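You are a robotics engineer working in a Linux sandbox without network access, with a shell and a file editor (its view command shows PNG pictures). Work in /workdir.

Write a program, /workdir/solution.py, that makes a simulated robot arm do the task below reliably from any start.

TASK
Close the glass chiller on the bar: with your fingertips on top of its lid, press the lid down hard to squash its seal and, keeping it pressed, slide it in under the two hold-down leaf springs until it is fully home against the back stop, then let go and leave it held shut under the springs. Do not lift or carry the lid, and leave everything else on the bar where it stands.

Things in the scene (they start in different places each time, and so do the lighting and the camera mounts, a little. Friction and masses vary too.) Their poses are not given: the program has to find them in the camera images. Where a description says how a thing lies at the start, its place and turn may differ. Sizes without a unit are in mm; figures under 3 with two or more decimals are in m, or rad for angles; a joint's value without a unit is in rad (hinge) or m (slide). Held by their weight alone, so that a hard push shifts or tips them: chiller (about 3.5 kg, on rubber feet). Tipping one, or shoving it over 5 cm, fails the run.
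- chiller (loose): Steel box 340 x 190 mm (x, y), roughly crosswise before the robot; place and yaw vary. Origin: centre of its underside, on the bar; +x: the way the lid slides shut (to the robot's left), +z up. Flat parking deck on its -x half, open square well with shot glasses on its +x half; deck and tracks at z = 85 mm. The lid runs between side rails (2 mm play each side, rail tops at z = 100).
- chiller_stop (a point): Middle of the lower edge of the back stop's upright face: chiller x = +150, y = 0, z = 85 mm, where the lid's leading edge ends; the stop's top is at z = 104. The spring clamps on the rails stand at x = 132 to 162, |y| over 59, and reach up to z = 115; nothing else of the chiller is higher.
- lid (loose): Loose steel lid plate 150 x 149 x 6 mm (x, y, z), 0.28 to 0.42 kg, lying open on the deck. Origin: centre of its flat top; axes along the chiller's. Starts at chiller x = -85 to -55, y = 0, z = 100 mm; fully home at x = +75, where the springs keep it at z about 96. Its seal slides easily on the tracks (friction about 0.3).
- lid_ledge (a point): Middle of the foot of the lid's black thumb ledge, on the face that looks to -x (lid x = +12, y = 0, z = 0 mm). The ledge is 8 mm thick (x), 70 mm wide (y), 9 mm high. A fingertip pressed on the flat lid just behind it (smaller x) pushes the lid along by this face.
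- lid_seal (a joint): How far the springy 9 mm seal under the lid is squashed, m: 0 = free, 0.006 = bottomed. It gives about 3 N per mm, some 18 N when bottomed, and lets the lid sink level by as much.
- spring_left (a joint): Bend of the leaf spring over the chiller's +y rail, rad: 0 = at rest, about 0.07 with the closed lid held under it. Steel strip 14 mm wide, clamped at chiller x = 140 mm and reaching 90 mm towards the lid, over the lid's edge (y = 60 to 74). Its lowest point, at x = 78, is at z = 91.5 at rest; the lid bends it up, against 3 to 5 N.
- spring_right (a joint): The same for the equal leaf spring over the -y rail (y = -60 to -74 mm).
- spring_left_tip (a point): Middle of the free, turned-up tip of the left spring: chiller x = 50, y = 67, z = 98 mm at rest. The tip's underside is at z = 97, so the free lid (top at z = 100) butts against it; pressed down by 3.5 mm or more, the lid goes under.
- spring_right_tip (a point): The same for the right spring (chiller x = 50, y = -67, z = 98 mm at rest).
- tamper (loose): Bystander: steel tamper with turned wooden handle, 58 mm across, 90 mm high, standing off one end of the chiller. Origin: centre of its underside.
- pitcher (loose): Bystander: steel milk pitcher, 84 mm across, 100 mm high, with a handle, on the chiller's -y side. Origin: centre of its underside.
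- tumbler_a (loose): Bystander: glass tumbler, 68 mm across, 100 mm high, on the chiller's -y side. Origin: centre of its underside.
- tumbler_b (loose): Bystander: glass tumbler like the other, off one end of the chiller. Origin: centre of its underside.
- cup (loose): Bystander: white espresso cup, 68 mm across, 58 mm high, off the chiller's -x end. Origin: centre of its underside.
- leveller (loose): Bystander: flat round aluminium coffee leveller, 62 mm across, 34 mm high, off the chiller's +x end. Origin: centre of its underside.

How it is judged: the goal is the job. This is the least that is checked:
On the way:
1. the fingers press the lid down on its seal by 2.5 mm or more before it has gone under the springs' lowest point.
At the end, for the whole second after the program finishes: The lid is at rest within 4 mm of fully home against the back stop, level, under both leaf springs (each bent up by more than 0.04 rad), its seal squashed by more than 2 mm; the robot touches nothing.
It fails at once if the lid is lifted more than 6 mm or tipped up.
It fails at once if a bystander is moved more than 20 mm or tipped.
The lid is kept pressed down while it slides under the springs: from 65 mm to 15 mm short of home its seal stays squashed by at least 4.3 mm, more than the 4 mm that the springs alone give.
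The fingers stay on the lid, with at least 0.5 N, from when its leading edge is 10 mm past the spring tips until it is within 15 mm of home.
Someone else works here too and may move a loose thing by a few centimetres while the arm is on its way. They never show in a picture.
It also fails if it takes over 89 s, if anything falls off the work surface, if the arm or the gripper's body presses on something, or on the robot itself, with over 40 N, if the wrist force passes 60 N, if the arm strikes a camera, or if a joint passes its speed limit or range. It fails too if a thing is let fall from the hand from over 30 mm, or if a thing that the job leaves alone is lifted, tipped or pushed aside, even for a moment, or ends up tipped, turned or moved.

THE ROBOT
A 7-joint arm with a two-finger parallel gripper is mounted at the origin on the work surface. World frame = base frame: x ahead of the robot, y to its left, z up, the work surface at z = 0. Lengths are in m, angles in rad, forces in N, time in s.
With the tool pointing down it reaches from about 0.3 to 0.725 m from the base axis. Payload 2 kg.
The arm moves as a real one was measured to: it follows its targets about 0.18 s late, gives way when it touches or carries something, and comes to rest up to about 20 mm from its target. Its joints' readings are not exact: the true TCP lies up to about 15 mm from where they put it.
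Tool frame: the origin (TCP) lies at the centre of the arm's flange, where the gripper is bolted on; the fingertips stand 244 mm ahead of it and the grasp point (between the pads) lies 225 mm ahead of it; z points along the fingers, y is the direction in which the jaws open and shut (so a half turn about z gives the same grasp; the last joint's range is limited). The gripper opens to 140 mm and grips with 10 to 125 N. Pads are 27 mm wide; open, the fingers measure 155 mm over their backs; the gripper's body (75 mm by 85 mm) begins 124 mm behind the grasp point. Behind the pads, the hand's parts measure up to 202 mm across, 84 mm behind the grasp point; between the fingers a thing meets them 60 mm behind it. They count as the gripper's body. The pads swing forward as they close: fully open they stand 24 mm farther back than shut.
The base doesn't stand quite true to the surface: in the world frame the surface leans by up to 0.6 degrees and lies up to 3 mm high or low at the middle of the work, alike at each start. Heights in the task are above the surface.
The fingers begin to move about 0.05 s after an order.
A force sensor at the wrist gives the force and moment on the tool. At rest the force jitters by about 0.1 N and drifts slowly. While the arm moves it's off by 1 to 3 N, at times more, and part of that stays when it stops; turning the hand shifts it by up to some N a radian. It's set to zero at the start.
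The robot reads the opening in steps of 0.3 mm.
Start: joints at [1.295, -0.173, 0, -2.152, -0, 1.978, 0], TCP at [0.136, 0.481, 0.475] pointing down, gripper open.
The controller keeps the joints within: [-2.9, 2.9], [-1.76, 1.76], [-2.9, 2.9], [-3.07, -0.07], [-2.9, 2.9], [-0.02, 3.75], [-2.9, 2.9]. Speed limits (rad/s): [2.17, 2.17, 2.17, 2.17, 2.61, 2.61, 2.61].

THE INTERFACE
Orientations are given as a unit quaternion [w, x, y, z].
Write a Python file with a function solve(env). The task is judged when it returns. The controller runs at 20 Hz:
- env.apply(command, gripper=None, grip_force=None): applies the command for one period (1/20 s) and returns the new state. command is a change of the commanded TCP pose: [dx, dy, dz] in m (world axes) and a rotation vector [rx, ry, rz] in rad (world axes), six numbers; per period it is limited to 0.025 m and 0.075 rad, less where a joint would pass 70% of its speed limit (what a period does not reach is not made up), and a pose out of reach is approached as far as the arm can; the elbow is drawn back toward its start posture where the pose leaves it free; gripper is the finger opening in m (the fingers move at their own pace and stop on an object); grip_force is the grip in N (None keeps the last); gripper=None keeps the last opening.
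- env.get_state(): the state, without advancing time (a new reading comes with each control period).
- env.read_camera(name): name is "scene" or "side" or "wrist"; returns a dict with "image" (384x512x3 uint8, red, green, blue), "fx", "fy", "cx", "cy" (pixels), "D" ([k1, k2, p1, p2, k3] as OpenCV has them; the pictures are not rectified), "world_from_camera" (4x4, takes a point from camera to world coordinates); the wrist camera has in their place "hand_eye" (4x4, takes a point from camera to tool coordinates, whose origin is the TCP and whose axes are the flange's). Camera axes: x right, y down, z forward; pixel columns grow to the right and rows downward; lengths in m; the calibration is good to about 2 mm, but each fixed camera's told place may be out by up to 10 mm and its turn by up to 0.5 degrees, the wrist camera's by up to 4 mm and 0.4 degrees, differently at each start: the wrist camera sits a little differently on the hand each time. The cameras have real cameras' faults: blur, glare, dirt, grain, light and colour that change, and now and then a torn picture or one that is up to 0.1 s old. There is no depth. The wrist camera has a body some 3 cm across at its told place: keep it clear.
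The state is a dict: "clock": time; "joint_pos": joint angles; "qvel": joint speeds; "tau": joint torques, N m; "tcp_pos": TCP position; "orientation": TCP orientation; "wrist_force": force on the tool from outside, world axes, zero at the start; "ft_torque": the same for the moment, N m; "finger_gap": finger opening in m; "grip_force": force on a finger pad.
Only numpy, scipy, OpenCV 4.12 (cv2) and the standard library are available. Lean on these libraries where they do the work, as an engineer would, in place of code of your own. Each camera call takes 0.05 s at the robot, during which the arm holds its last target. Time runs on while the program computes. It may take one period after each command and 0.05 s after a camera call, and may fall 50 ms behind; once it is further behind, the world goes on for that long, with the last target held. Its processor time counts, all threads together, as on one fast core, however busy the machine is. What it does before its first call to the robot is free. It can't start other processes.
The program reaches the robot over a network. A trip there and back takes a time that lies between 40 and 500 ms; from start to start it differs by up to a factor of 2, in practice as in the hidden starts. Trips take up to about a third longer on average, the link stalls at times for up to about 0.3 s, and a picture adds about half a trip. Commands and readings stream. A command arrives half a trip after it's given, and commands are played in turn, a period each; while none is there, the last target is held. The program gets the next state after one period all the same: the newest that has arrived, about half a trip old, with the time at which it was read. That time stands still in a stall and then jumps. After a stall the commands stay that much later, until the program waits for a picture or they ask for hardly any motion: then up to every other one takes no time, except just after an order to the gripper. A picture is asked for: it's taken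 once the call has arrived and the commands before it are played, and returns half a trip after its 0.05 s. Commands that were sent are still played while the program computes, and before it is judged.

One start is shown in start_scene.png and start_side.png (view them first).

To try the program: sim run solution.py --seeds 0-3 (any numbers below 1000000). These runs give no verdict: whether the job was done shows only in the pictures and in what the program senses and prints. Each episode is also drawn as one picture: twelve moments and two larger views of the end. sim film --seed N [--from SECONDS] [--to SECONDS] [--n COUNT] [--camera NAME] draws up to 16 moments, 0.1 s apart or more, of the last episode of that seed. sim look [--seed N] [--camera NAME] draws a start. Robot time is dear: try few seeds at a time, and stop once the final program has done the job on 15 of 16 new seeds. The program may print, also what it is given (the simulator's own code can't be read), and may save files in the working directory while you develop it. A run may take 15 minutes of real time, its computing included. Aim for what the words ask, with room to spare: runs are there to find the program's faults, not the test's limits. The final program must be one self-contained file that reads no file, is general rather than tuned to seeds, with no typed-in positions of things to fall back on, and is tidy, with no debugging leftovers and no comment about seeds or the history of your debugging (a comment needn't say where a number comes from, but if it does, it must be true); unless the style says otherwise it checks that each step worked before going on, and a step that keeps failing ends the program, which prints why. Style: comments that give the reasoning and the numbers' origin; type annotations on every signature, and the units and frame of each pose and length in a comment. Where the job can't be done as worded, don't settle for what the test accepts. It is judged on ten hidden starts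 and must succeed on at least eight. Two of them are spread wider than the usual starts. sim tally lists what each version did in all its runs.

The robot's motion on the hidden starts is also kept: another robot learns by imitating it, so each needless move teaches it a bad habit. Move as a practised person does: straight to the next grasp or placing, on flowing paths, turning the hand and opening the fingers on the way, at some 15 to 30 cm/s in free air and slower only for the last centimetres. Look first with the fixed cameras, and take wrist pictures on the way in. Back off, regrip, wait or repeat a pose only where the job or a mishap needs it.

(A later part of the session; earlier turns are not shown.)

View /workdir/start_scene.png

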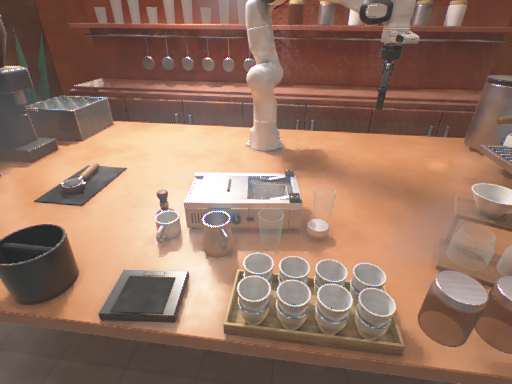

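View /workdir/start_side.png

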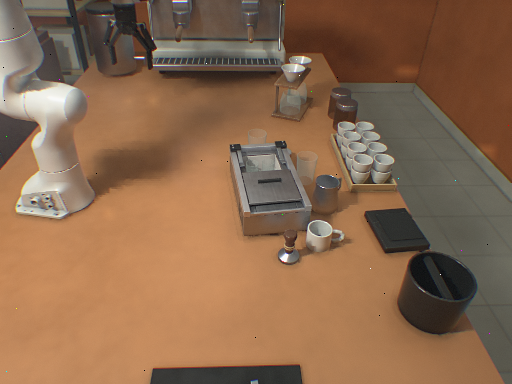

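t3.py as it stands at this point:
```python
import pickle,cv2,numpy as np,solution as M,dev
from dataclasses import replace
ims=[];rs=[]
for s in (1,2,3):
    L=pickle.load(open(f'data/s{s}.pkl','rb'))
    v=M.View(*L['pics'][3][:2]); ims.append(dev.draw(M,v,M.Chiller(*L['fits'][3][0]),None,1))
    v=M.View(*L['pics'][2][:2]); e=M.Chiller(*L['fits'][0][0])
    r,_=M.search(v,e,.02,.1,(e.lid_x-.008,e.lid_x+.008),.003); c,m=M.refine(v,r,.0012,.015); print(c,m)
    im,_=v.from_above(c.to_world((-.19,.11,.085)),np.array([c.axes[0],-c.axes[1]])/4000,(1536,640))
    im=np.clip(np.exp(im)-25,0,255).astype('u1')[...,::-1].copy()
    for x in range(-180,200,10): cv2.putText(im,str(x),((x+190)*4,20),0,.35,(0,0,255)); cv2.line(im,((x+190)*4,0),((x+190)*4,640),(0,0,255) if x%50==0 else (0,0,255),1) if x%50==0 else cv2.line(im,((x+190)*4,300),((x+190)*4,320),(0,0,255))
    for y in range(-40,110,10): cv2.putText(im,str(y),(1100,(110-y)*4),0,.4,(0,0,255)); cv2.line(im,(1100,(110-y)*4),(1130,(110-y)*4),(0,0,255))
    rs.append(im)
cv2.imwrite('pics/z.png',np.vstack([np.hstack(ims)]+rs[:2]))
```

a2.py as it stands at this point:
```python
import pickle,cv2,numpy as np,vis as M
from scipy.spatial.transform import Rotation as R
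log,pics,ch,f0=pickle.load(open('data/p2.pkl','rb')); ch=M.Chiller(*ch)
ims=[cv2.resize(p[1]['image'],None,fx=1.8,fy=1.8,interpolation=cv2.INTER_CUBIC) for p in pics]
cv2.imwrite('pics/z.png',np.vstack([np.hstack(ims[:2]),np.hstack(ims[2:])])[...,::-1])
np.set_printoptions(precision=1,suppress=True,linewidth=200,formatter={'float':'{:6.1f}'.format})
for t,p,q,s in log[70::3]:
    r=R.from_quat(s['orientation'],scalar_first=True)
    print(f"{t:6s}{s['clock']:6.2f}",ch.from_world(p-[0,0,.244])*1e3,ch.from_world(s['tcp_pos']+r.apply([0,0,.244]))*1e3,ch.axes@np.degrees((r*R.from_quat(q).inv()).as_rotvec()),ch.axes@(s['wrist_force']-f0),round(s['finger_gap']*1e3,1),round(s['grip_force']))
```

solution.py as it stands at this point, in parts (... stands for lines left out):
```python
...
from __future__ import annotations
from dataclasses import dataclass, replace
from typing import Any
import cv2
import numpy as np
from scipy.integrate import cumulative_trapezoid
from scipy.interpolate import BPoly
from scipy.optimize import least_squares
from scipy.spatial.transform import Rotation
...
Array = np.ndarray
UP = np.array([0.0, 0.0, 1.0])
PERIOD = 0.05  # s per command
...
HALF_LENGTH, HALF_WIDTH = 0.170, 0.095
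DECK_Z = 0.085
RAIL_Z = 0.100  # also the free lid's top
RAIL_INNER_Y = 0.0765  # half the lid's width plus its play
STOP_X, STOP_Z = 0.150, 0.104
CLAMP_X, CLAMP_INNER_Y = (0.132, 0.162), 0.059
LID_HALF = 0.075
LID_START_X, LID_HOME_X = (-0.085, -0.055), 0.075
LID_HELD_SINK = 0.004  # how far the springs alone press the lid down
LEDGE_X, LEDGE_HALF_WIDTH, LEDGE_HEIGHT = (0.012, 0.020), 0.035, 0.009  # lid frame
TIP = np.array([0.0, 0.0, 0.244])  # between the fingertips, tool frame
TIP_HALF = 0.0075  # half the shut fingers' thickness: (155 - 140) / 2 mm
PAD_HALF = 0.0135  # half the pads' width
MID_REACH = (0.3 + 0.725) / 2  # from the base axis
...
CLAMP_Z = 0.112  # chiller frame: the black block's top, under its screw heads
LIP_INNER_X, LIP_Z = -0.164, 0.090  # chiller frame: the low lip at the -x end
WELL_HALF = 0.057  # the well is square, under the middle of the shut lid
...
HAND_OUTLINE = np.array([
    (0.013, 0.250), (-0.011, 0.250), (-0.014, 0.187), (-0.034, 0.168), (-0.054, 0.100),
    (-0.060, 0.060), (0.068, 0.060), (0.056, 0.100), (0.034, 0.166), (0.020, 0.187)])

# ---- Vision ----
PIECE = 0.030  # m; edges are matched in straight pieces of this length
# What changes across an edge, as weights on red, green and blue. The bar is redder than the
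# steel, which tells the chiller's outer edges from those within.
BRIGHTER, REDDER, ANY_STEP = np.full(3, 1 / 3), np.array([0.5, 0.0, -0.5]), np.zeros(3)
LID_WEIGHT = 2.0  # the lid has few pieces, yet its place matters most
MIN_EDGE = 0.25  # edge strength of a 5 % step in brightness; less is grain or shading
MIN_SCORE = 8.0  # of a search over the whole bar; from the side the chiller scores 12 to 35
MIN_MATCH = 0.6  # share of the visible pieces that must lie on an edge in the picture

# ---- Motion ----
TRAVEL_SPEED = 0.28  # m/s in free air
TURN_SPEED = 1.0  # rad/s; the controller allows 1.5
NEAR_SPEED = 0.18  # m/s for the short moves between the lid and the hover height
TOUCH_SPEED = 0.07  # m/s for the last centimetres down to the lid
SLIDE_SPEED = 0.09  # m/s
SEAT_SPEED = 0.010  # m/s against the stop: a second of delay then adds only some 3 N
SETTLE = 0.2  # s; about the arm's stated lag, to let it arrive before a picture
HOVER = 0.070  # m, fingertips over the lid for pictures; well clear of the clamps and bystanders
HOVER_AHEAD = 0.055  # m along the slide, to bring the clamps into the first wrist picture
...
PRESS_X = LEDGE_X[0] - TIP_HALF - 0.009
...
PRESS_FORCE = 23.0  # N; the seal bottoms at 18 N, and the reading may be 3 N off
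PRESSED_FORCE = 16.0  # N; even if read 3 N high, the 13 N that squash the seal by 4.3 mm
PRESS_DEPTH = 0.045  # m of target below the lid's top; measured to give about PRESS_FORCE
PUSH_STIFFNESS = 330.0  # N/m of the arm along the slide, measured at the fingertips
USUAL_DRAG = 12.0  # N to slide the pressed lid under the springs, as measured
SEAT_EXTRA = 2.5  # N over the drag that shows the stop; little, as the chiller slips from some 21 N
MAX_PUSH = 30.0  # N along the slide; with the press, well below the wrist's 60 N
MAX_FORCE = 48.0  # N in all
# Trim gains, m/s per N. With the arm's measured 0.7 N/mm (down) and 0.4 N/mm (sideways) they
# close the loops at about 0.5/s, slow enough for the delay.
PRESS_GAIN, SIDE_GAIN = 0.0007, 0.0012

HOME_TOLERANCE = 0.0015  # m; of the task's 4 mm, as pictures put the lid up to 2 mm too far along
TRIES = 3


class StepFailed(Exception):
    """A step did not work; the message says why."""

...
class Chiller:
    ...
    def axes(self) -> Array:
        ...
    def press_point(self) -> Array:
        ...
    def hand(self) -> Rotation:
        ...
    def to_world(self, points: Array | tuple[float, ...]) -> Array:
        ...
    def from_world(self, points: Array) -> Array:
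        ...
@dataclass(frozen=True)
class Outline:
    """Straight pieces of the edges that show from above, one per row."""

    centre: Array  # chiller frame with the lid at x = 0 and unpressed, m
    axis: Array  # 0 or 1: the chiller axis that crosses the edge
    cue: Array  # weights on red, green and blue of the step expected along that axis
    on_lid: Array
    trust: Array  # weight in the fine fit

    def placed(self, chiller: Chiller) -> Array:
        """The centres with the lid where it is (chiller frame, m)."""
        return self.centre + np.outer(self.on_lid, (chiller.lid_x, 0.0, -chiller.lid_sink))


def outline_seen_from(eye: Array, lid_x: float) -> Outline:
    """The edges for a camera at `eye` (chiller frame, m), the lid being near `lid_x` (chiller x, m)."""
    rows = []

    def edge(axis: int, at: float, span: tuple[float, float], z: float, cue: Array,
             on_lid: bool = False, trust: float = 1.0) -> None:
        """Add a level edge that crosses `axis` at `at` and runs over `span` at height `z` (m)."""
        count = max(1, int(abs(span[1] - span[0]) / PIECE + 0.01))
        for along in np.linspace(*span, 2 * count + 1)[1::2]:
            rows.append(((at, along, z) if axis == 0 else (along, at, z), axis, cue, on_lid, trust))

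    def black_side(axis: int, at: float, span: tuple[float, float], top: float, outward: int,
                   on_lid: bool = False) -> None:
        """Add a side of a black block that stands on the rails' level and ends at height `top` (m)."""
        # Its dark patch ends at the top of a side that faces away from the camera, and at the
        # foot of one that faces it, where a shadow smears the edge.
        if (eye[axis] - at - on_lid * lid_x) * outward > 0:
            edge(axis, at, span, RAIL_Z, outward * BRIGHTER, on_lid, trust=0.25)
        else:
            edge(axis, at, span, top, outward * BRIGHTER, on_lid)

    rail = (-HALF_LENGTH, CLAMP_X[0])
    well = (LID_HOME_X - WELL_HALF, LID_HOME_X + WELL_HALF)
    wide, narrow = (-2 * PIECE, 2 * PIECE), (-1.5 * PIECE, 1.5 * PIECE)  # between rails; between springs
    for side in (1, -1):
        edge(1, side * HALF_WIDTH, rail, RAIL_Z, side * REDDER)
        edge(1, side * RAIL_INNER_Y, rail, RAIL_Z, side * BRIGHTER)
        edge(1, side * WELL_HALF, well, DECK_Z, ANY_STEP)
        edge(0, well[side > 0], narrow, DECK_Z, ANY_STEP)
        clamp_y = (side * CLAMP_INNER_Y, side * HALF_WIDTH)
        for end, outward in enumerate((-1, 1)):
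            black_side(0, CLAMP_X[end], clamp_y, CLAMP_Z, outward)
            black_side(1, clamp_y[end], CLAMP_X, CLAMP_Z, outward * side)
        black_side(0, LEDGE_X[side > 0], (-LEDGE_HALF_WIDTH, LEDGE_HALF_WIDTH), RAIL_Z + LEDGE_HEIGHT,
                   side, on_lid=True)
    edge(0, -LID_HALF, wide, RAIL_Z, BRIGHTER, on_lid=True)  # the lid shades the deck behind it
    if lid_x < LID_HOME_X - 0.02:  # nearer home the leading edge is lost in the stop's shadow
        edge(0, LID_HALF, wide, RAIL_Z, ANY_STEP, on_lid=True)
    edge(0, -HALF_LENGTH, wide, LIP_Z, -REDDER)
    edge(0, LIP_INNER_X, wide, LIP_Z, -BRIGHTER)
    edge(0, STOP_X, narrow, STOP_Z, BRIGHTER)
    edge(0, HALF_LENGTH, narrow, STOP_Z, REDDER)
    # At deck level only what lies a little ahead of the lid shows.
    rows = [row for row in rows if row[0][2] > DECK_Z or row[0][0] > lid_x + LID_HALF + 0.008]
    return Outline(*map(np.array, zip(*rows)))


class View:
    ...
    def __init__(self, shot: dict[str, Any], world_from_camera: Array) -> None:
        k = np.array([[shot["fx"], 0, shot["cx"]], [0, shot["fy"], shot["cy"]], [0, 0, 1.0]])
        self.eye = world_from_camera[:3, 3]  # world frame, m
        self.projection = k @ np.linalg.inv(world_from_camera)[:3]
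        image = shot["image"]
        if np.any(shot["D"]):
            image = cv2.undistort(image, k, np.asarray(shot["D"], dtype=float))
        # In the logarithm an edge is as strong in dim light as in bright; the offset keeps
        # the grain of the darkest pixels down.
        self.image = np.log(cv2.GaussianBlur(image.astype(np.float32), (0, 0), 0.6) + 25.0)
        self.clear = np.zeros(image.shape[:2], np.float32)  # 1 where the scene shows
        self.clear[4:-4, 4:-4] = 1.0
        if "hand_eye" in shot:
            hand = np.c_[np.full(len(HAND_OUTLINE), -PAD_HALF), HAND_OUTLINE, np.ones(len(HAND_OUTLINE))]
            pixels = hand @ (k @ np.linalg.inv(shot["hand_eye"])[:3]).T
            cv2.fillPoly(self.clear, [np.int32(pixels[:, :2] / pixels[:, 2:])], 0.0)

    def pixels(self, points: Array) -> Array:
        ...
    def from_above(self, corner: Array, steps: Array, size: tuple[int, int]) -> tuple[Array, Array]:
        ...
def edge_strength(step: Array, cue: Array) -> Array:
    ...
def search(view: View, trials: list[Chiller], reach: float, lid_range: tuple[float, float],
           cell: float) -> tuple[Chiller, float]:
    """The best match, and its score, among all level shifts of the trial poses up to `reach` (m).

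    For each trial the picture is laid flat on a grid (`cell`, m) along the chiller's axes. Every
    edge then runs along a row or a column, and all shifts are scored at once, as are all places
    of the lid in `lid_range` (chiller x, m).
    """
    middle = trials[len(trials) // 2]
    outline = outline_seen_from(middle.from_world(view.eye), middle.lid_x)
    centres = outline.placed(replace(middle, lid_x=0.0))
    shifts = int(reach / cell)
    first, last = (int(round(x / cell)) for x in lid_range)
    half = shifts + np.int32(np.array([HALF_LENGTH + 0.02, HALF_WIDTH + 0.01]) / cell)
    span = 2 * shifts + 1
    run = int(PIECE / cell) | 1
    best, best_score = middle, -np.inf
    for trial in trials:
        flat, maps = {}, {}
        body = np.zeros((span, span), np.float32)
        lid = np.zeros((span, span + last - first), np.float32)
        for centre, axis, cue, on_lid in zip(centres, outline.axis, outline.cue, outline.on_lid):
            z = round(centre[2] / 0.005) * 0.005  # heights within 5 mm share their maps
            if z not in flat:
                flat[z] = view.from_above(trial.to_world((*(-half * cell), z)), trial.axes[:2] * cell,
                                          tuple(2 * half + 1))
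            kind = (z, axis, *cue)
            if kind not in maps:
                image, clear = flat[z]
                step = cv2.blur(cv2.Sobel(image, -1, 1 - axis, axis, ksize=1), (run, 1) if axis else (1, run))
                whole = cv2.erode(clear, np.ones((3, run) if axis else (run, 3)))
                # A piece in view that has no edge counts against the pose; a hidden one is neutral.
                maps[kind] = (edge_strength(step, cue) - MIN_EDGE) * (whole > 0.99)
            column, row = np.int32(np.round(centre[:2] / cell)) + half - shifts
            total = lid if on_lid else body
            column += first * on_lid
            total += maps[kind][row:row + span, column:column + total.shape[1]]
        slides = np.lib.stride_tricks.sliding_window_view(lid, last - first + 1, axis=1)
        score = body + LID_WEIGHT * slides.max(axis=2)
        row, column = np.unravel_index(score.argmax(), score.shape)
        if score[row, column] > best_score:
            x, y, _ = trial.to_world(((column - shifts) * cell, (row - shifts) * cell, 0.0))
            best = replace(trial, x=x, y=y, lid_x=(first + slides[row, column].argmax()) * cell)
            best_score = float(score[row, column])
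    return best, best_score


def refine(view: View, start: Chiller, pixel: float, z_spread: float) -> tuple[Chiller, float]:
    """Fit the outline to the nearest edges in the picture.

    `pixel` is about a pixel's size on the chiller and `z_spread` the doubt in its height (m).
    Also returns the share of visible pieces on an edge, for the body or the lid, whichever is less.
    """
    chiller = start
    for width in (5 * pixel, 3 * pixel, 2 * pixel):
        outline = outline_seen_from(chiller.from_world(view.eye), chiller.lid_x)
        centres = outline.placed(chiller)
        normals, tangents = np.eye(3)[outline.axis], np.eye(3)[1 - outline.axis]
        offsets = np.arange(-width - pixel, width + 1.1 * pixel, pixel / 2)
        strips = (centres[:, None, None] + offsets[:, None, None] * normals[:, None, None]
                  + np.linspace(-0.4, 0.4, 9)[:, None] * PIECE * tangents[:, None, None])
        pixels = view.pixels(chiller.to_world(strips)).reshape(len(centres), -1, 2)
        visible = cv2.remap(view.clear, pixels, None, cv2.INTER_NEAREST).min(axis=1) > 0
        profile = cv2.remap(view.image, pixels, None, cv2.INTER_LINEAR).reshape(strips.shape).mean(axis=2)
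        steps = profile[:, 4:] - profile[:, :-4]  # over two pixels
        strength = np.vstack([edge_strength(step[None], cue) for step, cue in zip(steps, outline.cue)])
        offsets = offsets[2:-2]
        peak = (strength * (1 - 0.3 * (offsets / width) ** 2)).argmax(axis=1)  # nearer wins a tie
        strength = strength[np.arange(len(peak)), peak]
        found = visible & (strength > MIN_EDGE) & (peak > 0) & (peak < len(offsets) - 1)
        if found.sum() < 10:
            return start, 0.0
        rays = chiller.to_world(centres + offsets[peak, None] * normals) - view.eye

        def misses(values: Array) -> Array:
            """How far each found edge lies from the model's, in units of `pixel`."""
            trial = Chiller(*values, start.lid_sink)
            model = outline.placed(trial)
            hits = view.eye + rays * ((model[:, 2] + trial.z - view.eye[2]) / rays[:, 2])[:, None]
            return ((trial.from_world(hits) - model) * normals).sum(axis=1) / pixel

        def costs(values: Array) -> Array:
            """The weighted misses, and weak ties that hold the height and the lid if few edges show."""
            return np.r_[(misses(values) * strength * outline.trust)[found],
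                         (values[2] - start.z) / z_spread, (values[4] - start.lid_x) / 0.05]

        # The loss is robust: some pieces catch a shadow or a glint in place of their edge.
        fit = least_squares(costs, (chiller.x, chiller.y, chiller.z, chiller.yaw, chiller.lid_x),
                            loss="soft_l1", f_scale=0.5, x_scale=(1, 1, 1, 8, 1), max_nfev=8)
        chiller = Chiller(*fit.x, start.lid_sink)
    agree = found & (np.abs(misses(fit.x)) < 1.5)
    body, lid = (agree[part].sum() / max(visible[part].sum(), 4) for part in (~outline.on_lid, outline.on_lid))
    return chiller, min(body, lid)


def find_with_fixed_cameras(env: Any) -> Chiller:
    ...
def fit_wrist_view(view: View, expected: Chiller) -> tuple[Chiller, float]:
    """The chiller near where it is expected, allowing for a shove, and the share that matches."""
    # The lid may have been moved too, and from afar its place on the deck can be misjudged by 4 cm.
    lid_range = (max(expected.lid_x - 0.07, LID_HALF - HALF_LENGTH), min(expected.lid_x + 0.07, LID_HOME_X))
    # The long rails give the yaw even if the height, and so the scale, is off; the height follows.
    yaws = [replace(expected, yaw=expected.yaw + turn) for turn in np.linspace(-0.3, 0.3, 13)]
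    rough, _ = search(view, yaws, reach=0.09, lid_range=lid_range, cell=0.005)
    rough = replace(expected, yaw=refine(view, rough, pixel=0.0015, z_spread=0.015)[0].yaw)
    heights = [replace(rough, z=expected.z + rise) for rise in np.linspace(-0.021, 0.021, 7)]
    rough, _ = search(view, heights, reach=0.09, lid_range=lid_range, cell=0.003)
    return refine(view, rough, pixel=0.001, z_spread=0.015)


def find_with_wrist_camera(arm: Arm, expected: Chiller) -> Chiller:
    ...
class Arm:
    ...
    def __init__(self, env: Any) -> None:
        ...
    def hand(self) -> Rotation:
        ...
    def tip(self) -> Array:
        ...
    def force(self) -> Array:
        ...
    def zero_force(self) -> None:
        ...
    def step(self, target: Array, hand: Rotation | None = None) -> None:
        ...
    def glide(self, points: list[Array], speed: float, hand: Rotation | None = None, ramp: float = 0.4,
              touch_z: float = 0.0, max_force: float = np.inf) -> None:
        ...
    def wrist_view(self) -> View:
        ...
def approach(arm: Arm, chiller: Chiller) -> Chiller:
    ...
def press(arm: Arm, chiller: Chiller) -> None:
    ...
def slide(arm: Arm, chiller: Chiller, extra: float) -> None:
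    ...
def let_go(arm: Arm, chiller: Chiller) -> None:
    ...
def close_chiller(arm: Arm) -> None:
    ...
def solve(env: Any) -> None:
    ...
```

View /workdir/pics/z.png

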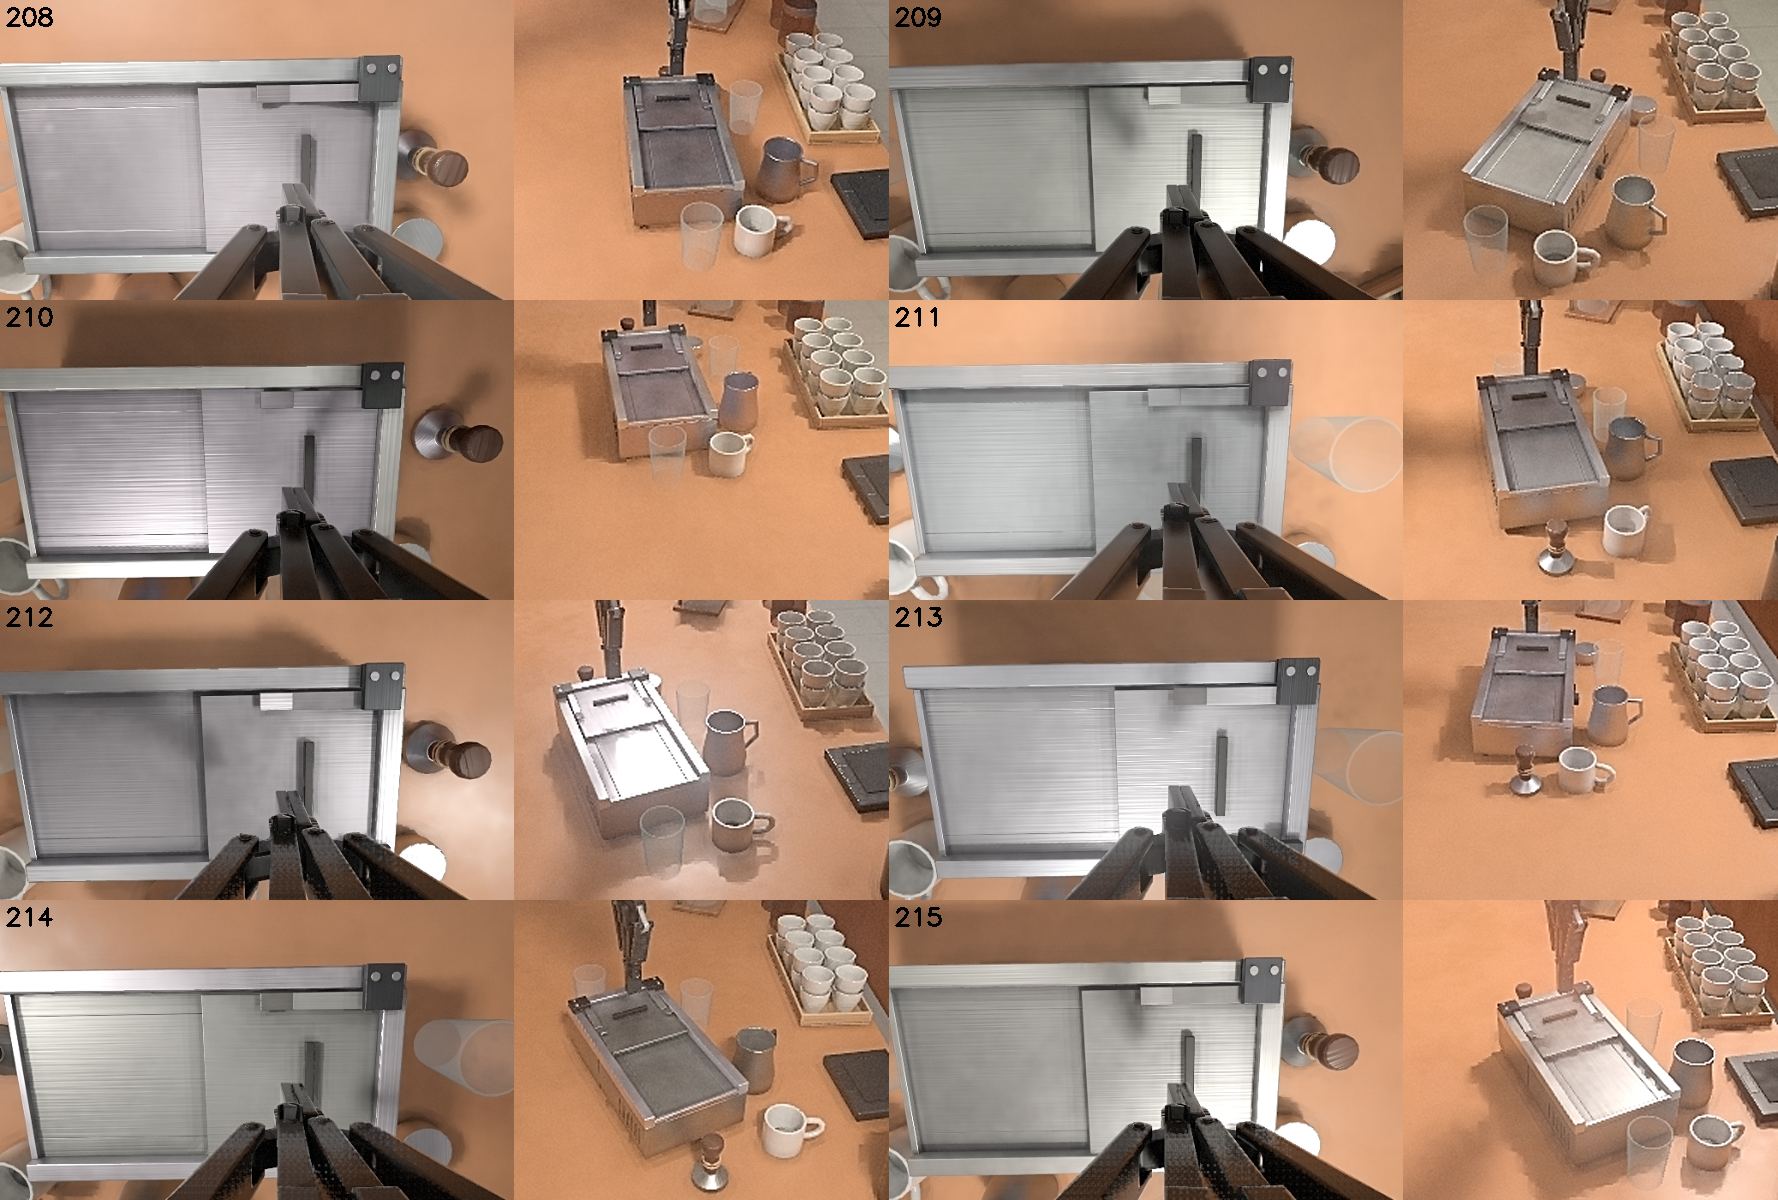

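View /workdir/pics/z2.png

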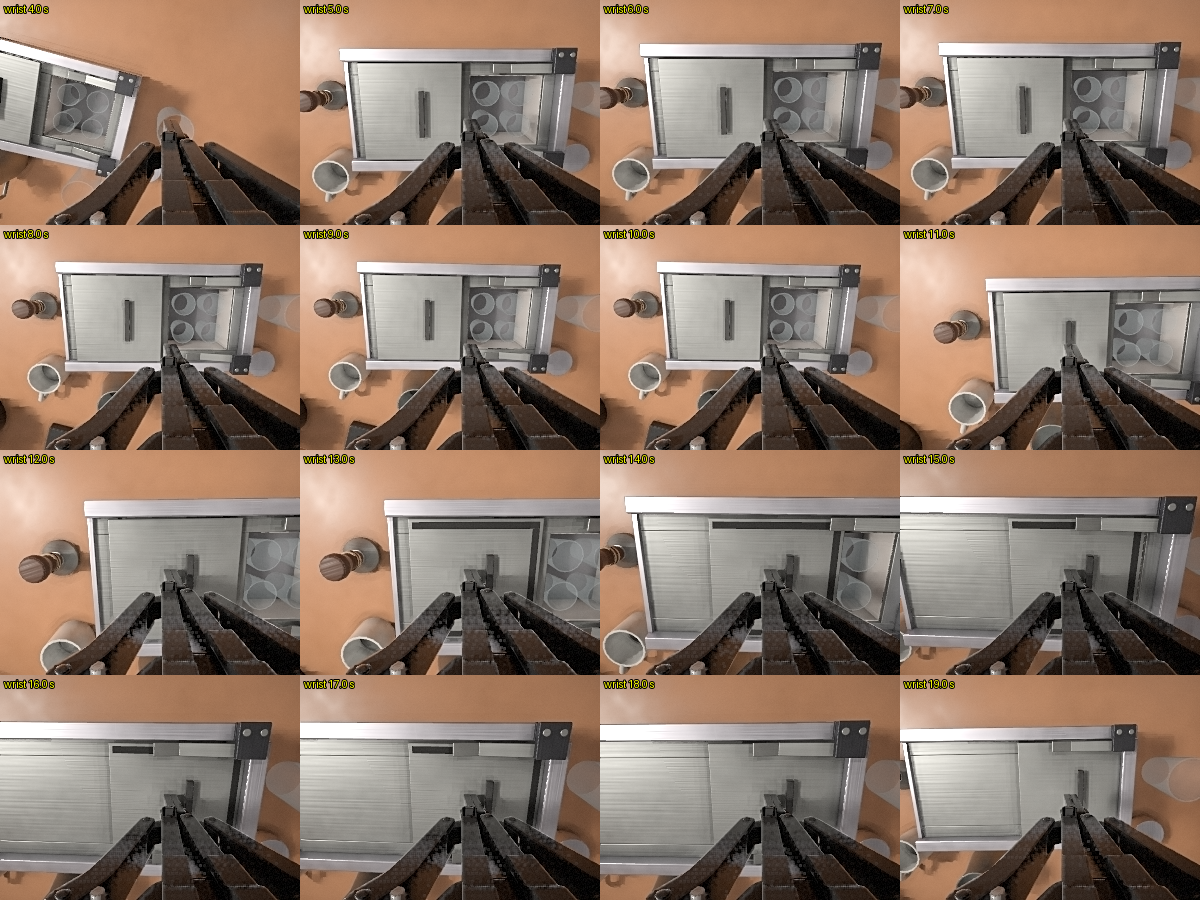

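```bash
cd /workdir; cp solution.py v9.py; (cat solution.py; printf '\n\ndef close_chiller(arm):\n    approach(arm, find_with_fixed_cameras(arm.env))\n'; cat wrap.py) > hover_only.py; sim run hover_only.py --seeds 213-214 > out.txt; python3 - <<'P'
import re,os,pickle,numpy as np,solution as M,dev
ims=[]
for s,f in re.findall(r'seed (\d+): .*?(data/r_\d+.pkl)',open('out.txt').read(),re.S):
    os.rename(f,f'data/s{s}.pkl'); L=pickle.load(open(f'data/s{s}.pkl','rb'))
    for (c,m),p in zip(L['fits'],L['pics']):
        print(s,np.round(c,4),m)
        if 'hand_eye' in p[0]: ims.append(dev.draw(M,M.View(*p[:2]),M.Chiller(*c),None,2)[100:650])
dev.sheet(ims,2,'pics/z.png')
P
```

View /workdir/pics/z.png

```text
213 [ 0.5308  0.1236  0.      1.463  -0.0763  0.    ] 0.8513513513513513
213 [ 5.4010e-01  1.2220e-01 -3.0000e-04  1.4592e+00 -7.1700e-02  0.0000e+00] 0.5
213 [ 0.5389  0.1207 -0.0015  1.4602 -0.0916  0.    ] 0.5714285714285714
214 [ 5.7650e-01 -1.0100e-01  4.0000e-04  1.9772e+00 -7.1500e-02  0.0000e+00] 0.9864864864864865
214 [ 5.7260e-01 -1.2970e-01 -5.0000e-04  1.9693e+00 -6.8800e-02  0.0000e+00] 0.5
214 [ 5.7140e-01 -1.2970e-01 -1.4000e-03  1.9681e+00 -6.9000e-02  0.0000e+00] 0.4
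214 [ 5.7020e-01 -1.3080e-01 -1.6000e-03  1.9688e+00 -6.9600e-02  0.0000e+00] 0.45454545454545453
214 [ 5.7050e-01 -1.3130e-01 -1.5000e-03  1.9687e+00 -6.9700e-02  0.0000e+00] 0.45454545454545453
```

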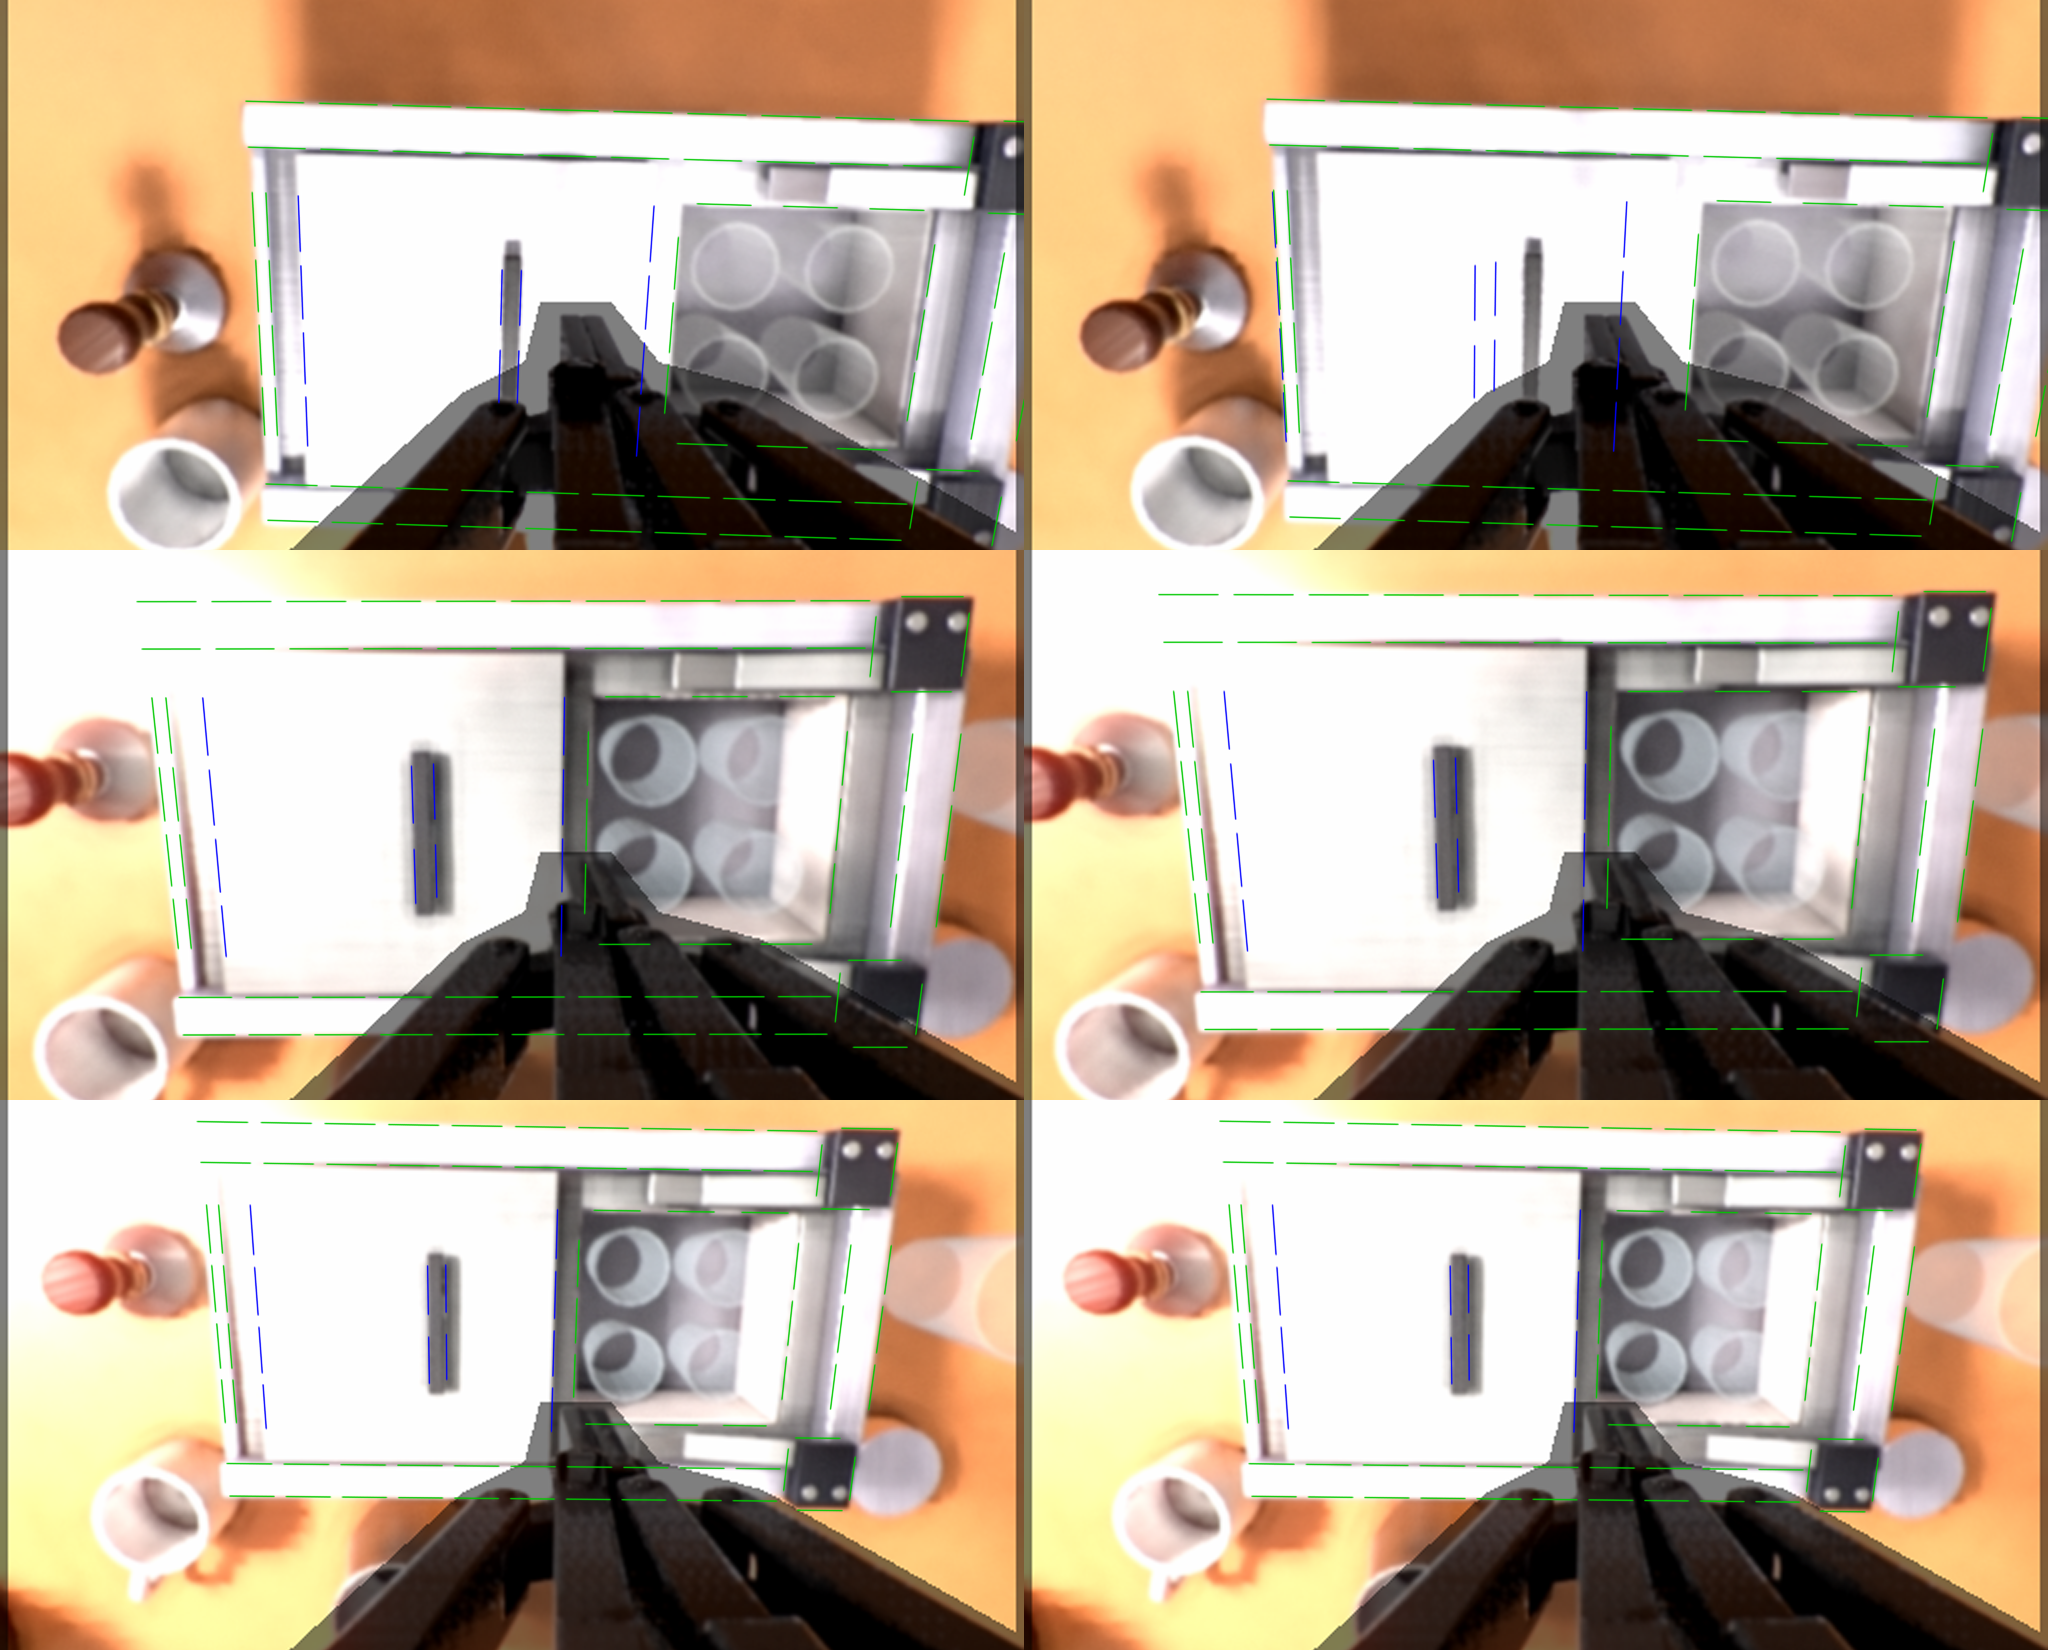

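```bash
cd /workdir; export OMP_NUM_THREADS=1; python3 - <<'E'
s=open('solution.py').read()
def rep(a,b):
    global s
    assert s.count(a)==1,a
    s=s.replace(a,b)
rep("LID_WEIGHT = 2.0  # the lid has few pieces, yet its place matters most\n",
"""BRIGHTER_IN_RED = np.array([1.0, 0.0, 0.0])  # out of a shadow; weak from the bar onto steel
LID_WEIGHT = 2.0  # the lid has few pieces, yet its place matters most
LEDGE_WEIGHT = 2.0  # on top of that: the black ledge shows even when the steel is blown out
WHITE = 240  # grey level above which steel is blown out and has no edges
""")
rep("edge(0, -LID_HALF, wide, RAIL_Z, BRIGHTER, on_lid=True)","edge(0, -LID_HALF, wide, RAIL_Z, BRIGHTER_IN_RED, on_lid=True)")
rep("    on_lid: Array\n","    on_lid: Array\n    black: Array  # belongs to the ledge or a clamp\n")
rep("on_lid: bool = False, trust: float = 1.0) -> None:","on_lid: bool = False, black: bool = False, trust: float = 1.0) -> None:")
rep("axis, cue, on_lid, trust))","axis, cue, on_lid, black, trust))")
rep("outward * BRIGHTER, on_lid, trust=0.25)","outward * BRIGHTER, on_lid, black=True, trust=0.25)")
rep("top, outward * BRIGHTER, on_lid)","top, outward * BRIGHTER, on_lid, black=True)")
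rep("    shifts = int(reach / cell)\n","    weights = np.where(outline.on_lid, LID_WEIGHT * np.where(outline.black, LEDGE_WEIGHT, 1.0), 1.0)\n    shifts = int(reach / cell)\n")
rep("for centre, axis, cue, on_lid in zip(centres, outline.axis, outline.cue, outline.on_lid):","for centre, axis, cue, on_lid, weight in zip(centres, outline.axis, outline.cue, outline.on_lid, weights):")
rep("total += maps[kind][row","total += float(weight) * maps[kind][row")
rep("body + LID_WEIGHT * slides","body + slides")
rep("""        self.clear = np.zeros(""","""        self.white = np.uint8(image.min(axis=2) > WHITE)
        self.clear = np.zeros(""")
rep("""    body, lid = (agree[part].sum() / max(visible[part].sum(), 4) for part in (~outline.on_lid, outline.on_lid))
    return chiller, min(body, lid)
""","""    # A steel edge that is lost in white says nothing about the fit.
    blown_out = cv2.remap(view.white, pixels, None, cv2.INTER_NEAREST).mean(axis=1) > 0.8
    due = visible & (found | outline.black | ~blown_out)
    return chiller, min(outline.trust[agree & part].sum() / max(outline.trust[due & part].sum(), 2.0)
                        for part in (~outline.on_lid, outline.on_lid))
""")
rep("max(expected.lid_x - 0.07, LID_HALF - HALF_LENGTH)","max(expected.lid_x - 0.07, LIP_INNER_X + LID_HALF)")
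rep("as pictures put the lid up to 2 mm too far along","as pictures put the lid 1 to 3 mm too far along")
open('solution.py','w').write(s)
E
cat > t6.py <<'E'
import pickle,cv2,sys,numpy as np,solution as M
from dataclasses import replace
rng=np.random.default_rng(int(sys.argv[1]))
F=[lambda i:i]*3+[lambda i:i*1.5,lambda i:i*.35+rng.normal(0,5,i.shape),lambda i:cv2.GaussianBlur(i,(0,0),2.)]
for s in sys.argv[1:]:
    L=pickle.load(open(f'data/s{s}.pkl','rb')); e0=M.Chiller(*L['fits'][0][0])
    tr=[M.Chiller(M.MID_REACH,0,0,np.pi/2+t,-.07) for t in np.linspace(-.85,.85,35)]
    v=M.View(*L['pics'][0][:2]); r,sc=M.search(v,tr,.36,(-.095,-.045),.005); r,m=M.refine(v,r,.003,.001)
    print(s,'side score %.0f m %.2f dpress %.0f lid %.0f'%(sc,m,np.linalg.norm(r.press_point-e0.press_point)*1e3,r.lid_x*1e3))
    for j in range(1,len(L['pics'])):
        shot,T,_=L['pics'][j]; c=M.Chiller(*L['fits'][j][0]); o=[]
        for f in F:
            v=M.View(dict(shot,image=np.clip(f(shot['image'].astype('f4')),0,255).astype('u1')),T)
            e=replace(e0,x=e0.x+rng.uniform(-.03,.03),y=e0.y+rng.uniform(-.03,.03),yaw=e0.yaw+rng.uniform(-.15,.15)) if c.lid_x<0 else replace(c,lid_x=.075,z=c.z-.003,x=c.x+rng.uniform(-.003,.003),y=c.y+rng.uniform(-.003,.003))
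            d,m=M.fit_wrist_view(v,e); err=np.linalg.norm([d.x-c.x,d.y-c.y,d.z-c.z])*1e3
            o.append('%.2f%s%2.0f %5.1f |'%(m,'!' if m<.6 else ' ',err,d.lid_x*1e3))
        print('   ',j,'was %5.1f:'%(c.lid_x*1e3),*o,flush=True)
E
python3 t6.py 100 101 102 103 213 2 >a & python3 t6.py 104 105 106 107 214 >b & python3 t6.py 200 201 202 203 3 6 >c & python3 t6.py 204 205 206 207 4 5 >d; wait; cat a b c d; rm a b c d
```

```text
100 side score 27 m 0.91 dpress 0 lid -57
    1 was -54.3: 1.00  0 -54.3 | 1.00  0 -54.4 | 0.98  0 -54.3 | 0.98  0 -54.5 | 0.98  0 -54.3 | 1.00  0 -54.1 |
    2 was  76.8: 1.00  0  76.7 | 1.00  0  76.7 | 1.00  0  76.6 | 1.00  1  76.7 | 1.00  0  76.8 | 0.98  0  76.9 |
101 side score 27 m 0.81 dpress 0 lid -76
    1 was -74.5: 0.99  0 -74.5 | 0.99  0 -74.5 | 1.00  0 -74.5 | 0.84  0 -74.5 | 0.98  0 -74.5 | 1.00  1 -74.2 |
    2 was  77.1: 1.00  0  77.3 | 1.00  0  77.1 | 1.00  0  77.2 | 0.81  0  76.8 | 0.98  0  77.8 | 0.98  0  77.6 |
102 side score 22 m 0.77 dpress 0 lid -68
    1 was -62.3: 0.93  0 -62.5 | 0.93  1 -62.7 | 0.93  1 -63.1 | 0.95  0 -62.0 | 0.64  1 -63.0 | 0.84  0 -61.2 |
    2 was  76.1: 0.95  0  76.1 | 0.93  0  76.1 | 0.95  0  76.1 | 0.92  1  76.0 | 0.93  0  76.0 | 0.83  0  76.5 |
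103 side score 30 m 0.90 dpress 0 lid -63
    1 was -57.7: 0.98  0 -57.5 | 0.98  0 -57.7 | 0.98  0 -57.8 | 0.93  0 -57.9 | 0.98  0 -57.8 | 0.98  0 -57.2 |
    2 was  76.8: 0.95  0  76.8 | 0.95  0  76.7 | 0.95  0  76.5 | 0.95  1  76.6 | 0.95  0  76.7 | 0.95  1  76.7 |
213 side score 23 m 0.85 dpress 0 lid -76
    1 was -71.7: 0.99  0 -71.8 | 0.99  0 -72.0 | 0.99  0 -71.8 | 0.96 74  -6.0 | 0.50! 0 -71.9 | 0.75  1 -71.3 |
    2 was -91.6: 0.99  0 -71.6 | 0.97  0 -71.6 | 0.99  0 -71.8 | 0.89  5 -68.4 | 0.45! 0 -71.6 | 0.75  1 -71.3 |
2 side score 33 m 0.89 dpress 1 lid -69
    1 was -66.4: 0.90  0 -66.7 | 0.90  0 -66.5 | 0.90  0 -66.6 | 0.91  0 -66.8 | 0.90  0 -66.6 | 0.87  0 -67.3 |
    2 was  75.6: 0.95  0  75.6 | 0.95  0  75.6 | 0.95  0  75.8 | 0.93  0  75.6 | 0.95  0  75.6 | 0.95  1  75.8 |
104 side score 30 m 0.93 dpress 0 lid -76
    1 was -72.4: 0.98  0 -72.3 | 0.98  0 -72.5 | 0.98  0 -72.4 | 0.97 21 -81.1 | 0.95  0 -72.4 | 0.84  1 -71.7 |
    2 was  75.8: 1.00  0  75.9 | 1.00  0  75.9 | 1.00  0  75.8 | 1.00  0  76.0 | 0.95  0  75.9 | 0.95  1  76.6 |
105 side score 25 m 0.92 dpress 0 lid -75
    1 was -72.4: 1.00  0 -72.5 | 1.00  0 -72.4 | 1.00  0 -72.3 | 0.62 11 -68.3 | 0.75  0 -72.5 | 0.98  1 -72.3 |
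    2 was  75.1: 0.98  0  75.2 | 0.98  0  75.1 | 0.98  0  75.2 | 1.00  1  75.2 | 0.98  0  75.3 | 0.98  0  75.5 |
106 side score 20 m 0.73 dpress 0 lid -93
    1 was -54.4: 0.91  0 -54.3 | 0.91  0 -54.4 | 0.92  0 -54.5 | 0.91  0 -54.3 | 0.89  0 -54.8 | 0.89  0 -54.8 |
    2 was  76.7: 0.98  0  76.7 | 0.98  0  76.7 | 1.00  0  76.5 | 0.95  1  76.3 | 0.95  0  76.7 | 0.98  1  76.4 |
107 side score 19 m 0.82 dpress 0 lid -75
    1 was -68.6: 1.00  0 -68.6 | 1.00  0 -68.6 | 1.00  0 -68.7 | 1.00  0 -68.8 | 1.00  0 -68.7 | 0.97  1 -68.1 |
    2 was  77.1: 0.98  0  77.2 | 0.98  0  77.0 | 0.98  0  77.1 | 0.98  0  77.2 | 0.98  0  77.2 | 0.98  0  76.8 |
214 side score 32 m 0.99 dpress 0 lid -72
    1 was -68.8: 0.73  0 -68.7 | 0.91  0 -68.7 | 0.91  0 -68.8 | 0.89  2 -69.9 | 0.59! 0 -68.8 | 0.77  1 -68.1 |
    2 was -69.0: 0.73  0 -68.7 | 0.73  0 -68.9 | 0.91  0 -69.0 | 0.94  1 -70.0 | 0.47! 0 -68.9 | 0.82  1 -68.1 |
    3 was -69.6: 0.91  0 -69.7 | 0.91  0 -69.8 | 0.88  0 -69.8 | 0.94  1 -69.8 | 0.53! 0 -69.7 | 0.81  1 -68.9 |
    4 was -69.7: 0.91  0 -69.8 | 0.89  0 -69.8 | 0.91  0 -69.7 | 0.91  1 -69.8 | 0.53! 0 -69.7 | 0.80  1 -68.9 |
200 side score 29 m 0.87 dpress 0 lid -72
    1 was -66.5: 0.98  0 -66.5 | 0.97  0 -66.5 | 0.94  0 -66.4 | 0.71  1 -67.0 | 0.89  0 -66.5 | 0.94  0 -66.4 |
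    2 was  76.8: 0.93  0  76.9 | 0.93  0  76.8 | 0.93  0  76.8 | 0.96  3  75.8 | 0.85  0  76.9 | 0.90  1  76.7 |
201 side score 30 m 0.93 dpress 0 lid -66
    1 was -62.2: 0.98  0 -62.3 | 0.96  0 -62.1 | 0.98  0 -62.3 | 1.00  0 -62.2 | 0.96  0 -62.4 | 0.94  0 -61.9 |
    2 was  75.9: 1.00  0  75.9 | 1.00  0  76.0 | 1.00  0  76.0 | 0.69  1  75.8 | 1.00  0  76.3 | 1.00  0  76.2 |
202 side score 39 m 1.00 dpress 0 lid -78
    1 was -75.5: 0.96  0 -74.8 | 0.94  1 -74.8 | 0.96  1 -74.9 | 0.92  0 -74.7 | 0.94  0 -75.2 | 0.92  0 -75.3 |
    2 was  76.3: 0.95  0  76.2 | 0.95  0  76.2 | 0.95  0  76.1 | 0.95  0  76.2 | 0.95  0  76.1 | 0.95  0  76.0 |
203 side score 35 m 0.99 dpress 0 lid -77
    1 was -73.6: 0.93  0 -73.7 | 0.96  0 -73.6 | 0.93  0 -73.6 | 0.97  0 -73.8 | 0.89  0 -73.7 | 0.92  0 -73.5 |
    2 was  75.8: 1.00  0  76.2 | 0.98  0  75.7 | 0.98  0  75.8 | 0.98  0  74.8 | 1.00  0  75.7 | 0.98  0  76.1 |
3 side score 34 m 0.97 dpress 0 lid -80
    1 was -81.1: 0.98  0 -81.1 | 0.98  0 -81.1 | 0.98  0 -81.1 | 0.98  1 -81.3 | 0.98  0 -81.3 | 0.98  1 -81.0 |
    2 was  76.5: 1.00  0  76.6 | 1.00  0  76.6 | 1.00  0  76.5 | 0.98  0  76.6 | 0.95  0  76.6 | 0.95  0  76.5 |
6 side score 24 m 0.88 dpress 0 lid -59
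    1 was -53.7: 1.00  0 -53.7 | 1.00  0 -53.7 | 1.00  0 -53.7 | 0.89  1 -54.0 | 1.00  0 -53.6 | 0.98  0 -53.3 |
    2 was  71.2: 0.97  0  71.3 | 0.97  0  71.2 | 0.97  0  71.3 | 0.76  0  70.8 | 0.97  0  71.1 | 0.97  1  70.8 |
    3 was  77.1: 0.95  0  77.0 | 0.95  0  77.0 | 0.95  0  76.9 | 0.95  0  76.4 | 0.95  0  76.7 | 0.95  1  76.6 |
204 side score 30 m 0.81 dpress 0 lid -88
    1 was -90.3: 1.00  1 -83.1 | 1.00  1 -83.1 | 1.00  0 -82.9 | 1.00  1 -83.0 | 0.98  1 -83.9 | 0.86  1 -82.9 |
    2 was  76.5: 0.98  0  76.5 | 0.98  0  76.6 | 0.98  0  76.5 | 0.98  0  76.5 | 0.98  0  76.4 | 0.98  0  76.6 |
205 side score 23 m 0.79 dpress 1 lid -77
    1 was -71.9: 1.00  0 -72.0 | 0.99  0 -71.9 | 0.99  0 -72.1 | 1.00  0 -71.7 | 0.99  1 -72.3 | 0.98  1 -72.1 |
    2 was  74.7: 0.98  0  74.8 | 0.98  0  74.7 | 0.98  0  74.5 | 0.98  0  74.7 | 0.95  0  74.5 | 0.95  1  74.8 |
206 side score 25 m 0.71 dpress 0 lid -60
    1 was -56.4: 0.99  0 -56.3 | 0.94  0 -56.3 | 0.99  0 -56.3 | 0.96  0 -56.4 | 0.89  1 -56.2 | 0.96  1 -56.1 |
    2 was  76.5: 1.00  0  76.6 | 1.00  0  76.5 | 1.00  0  76.5 | 0.98  0  76.6 | 0.98  0  76.6 | 0.98  0  76.3 |
207 side score 24 m 0.90 dpress 0 lid -61
    1 was -58.4: 0.81  0 -58.3 | 0.81  0 -58.2 | 0.81  0 -58.4 | 0.69  0 -57.7 | 0.68  0 -58.5 | 0.62  1 -57.7 |
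    2 was  76.9: 0.76  0  76.9 | 0.76  0  76.9 | 0.76  0  76.8 | 0.56! 1  76.1 | 0.62  0  76.9 | 0.53! 0  76.3 |
4 side score 28 m 0.89 dpress 0 lid -69
    1 was -65.3: 0.95  0 -65.3 | 0.93  0 -65.4 | 0.95  0 -65.4 | 0.84  0 -65.2 | 0.93  0 -65.5 | 0.95  0 -65.2 |
    2 was  76.4: 1.00  0  76.5 | 0.98  0  76.6 | 1.00  0  76.5 | 0.62  1  75.4 | 0.99  0  76.4 | 0.98  1  76.4 |
5 side score 24 m 0.99 dpress 1 lid -88
    1 was -82.2: 1.00  0 -82.4 | 1.00  0 -82.2 | 1.00  0 -82.3 | 1.00  0 -82.2 | 0.84  0 -82.0 | 0.84  1 -81.8 |
    2 was  75.8: 0.95  0  75.8 | 0.95  0  75.6 | 0.95  0  75.7 | 0.95  0  75.6 | 0.95  0  75.6 | 0.98  1  75.9 |
```

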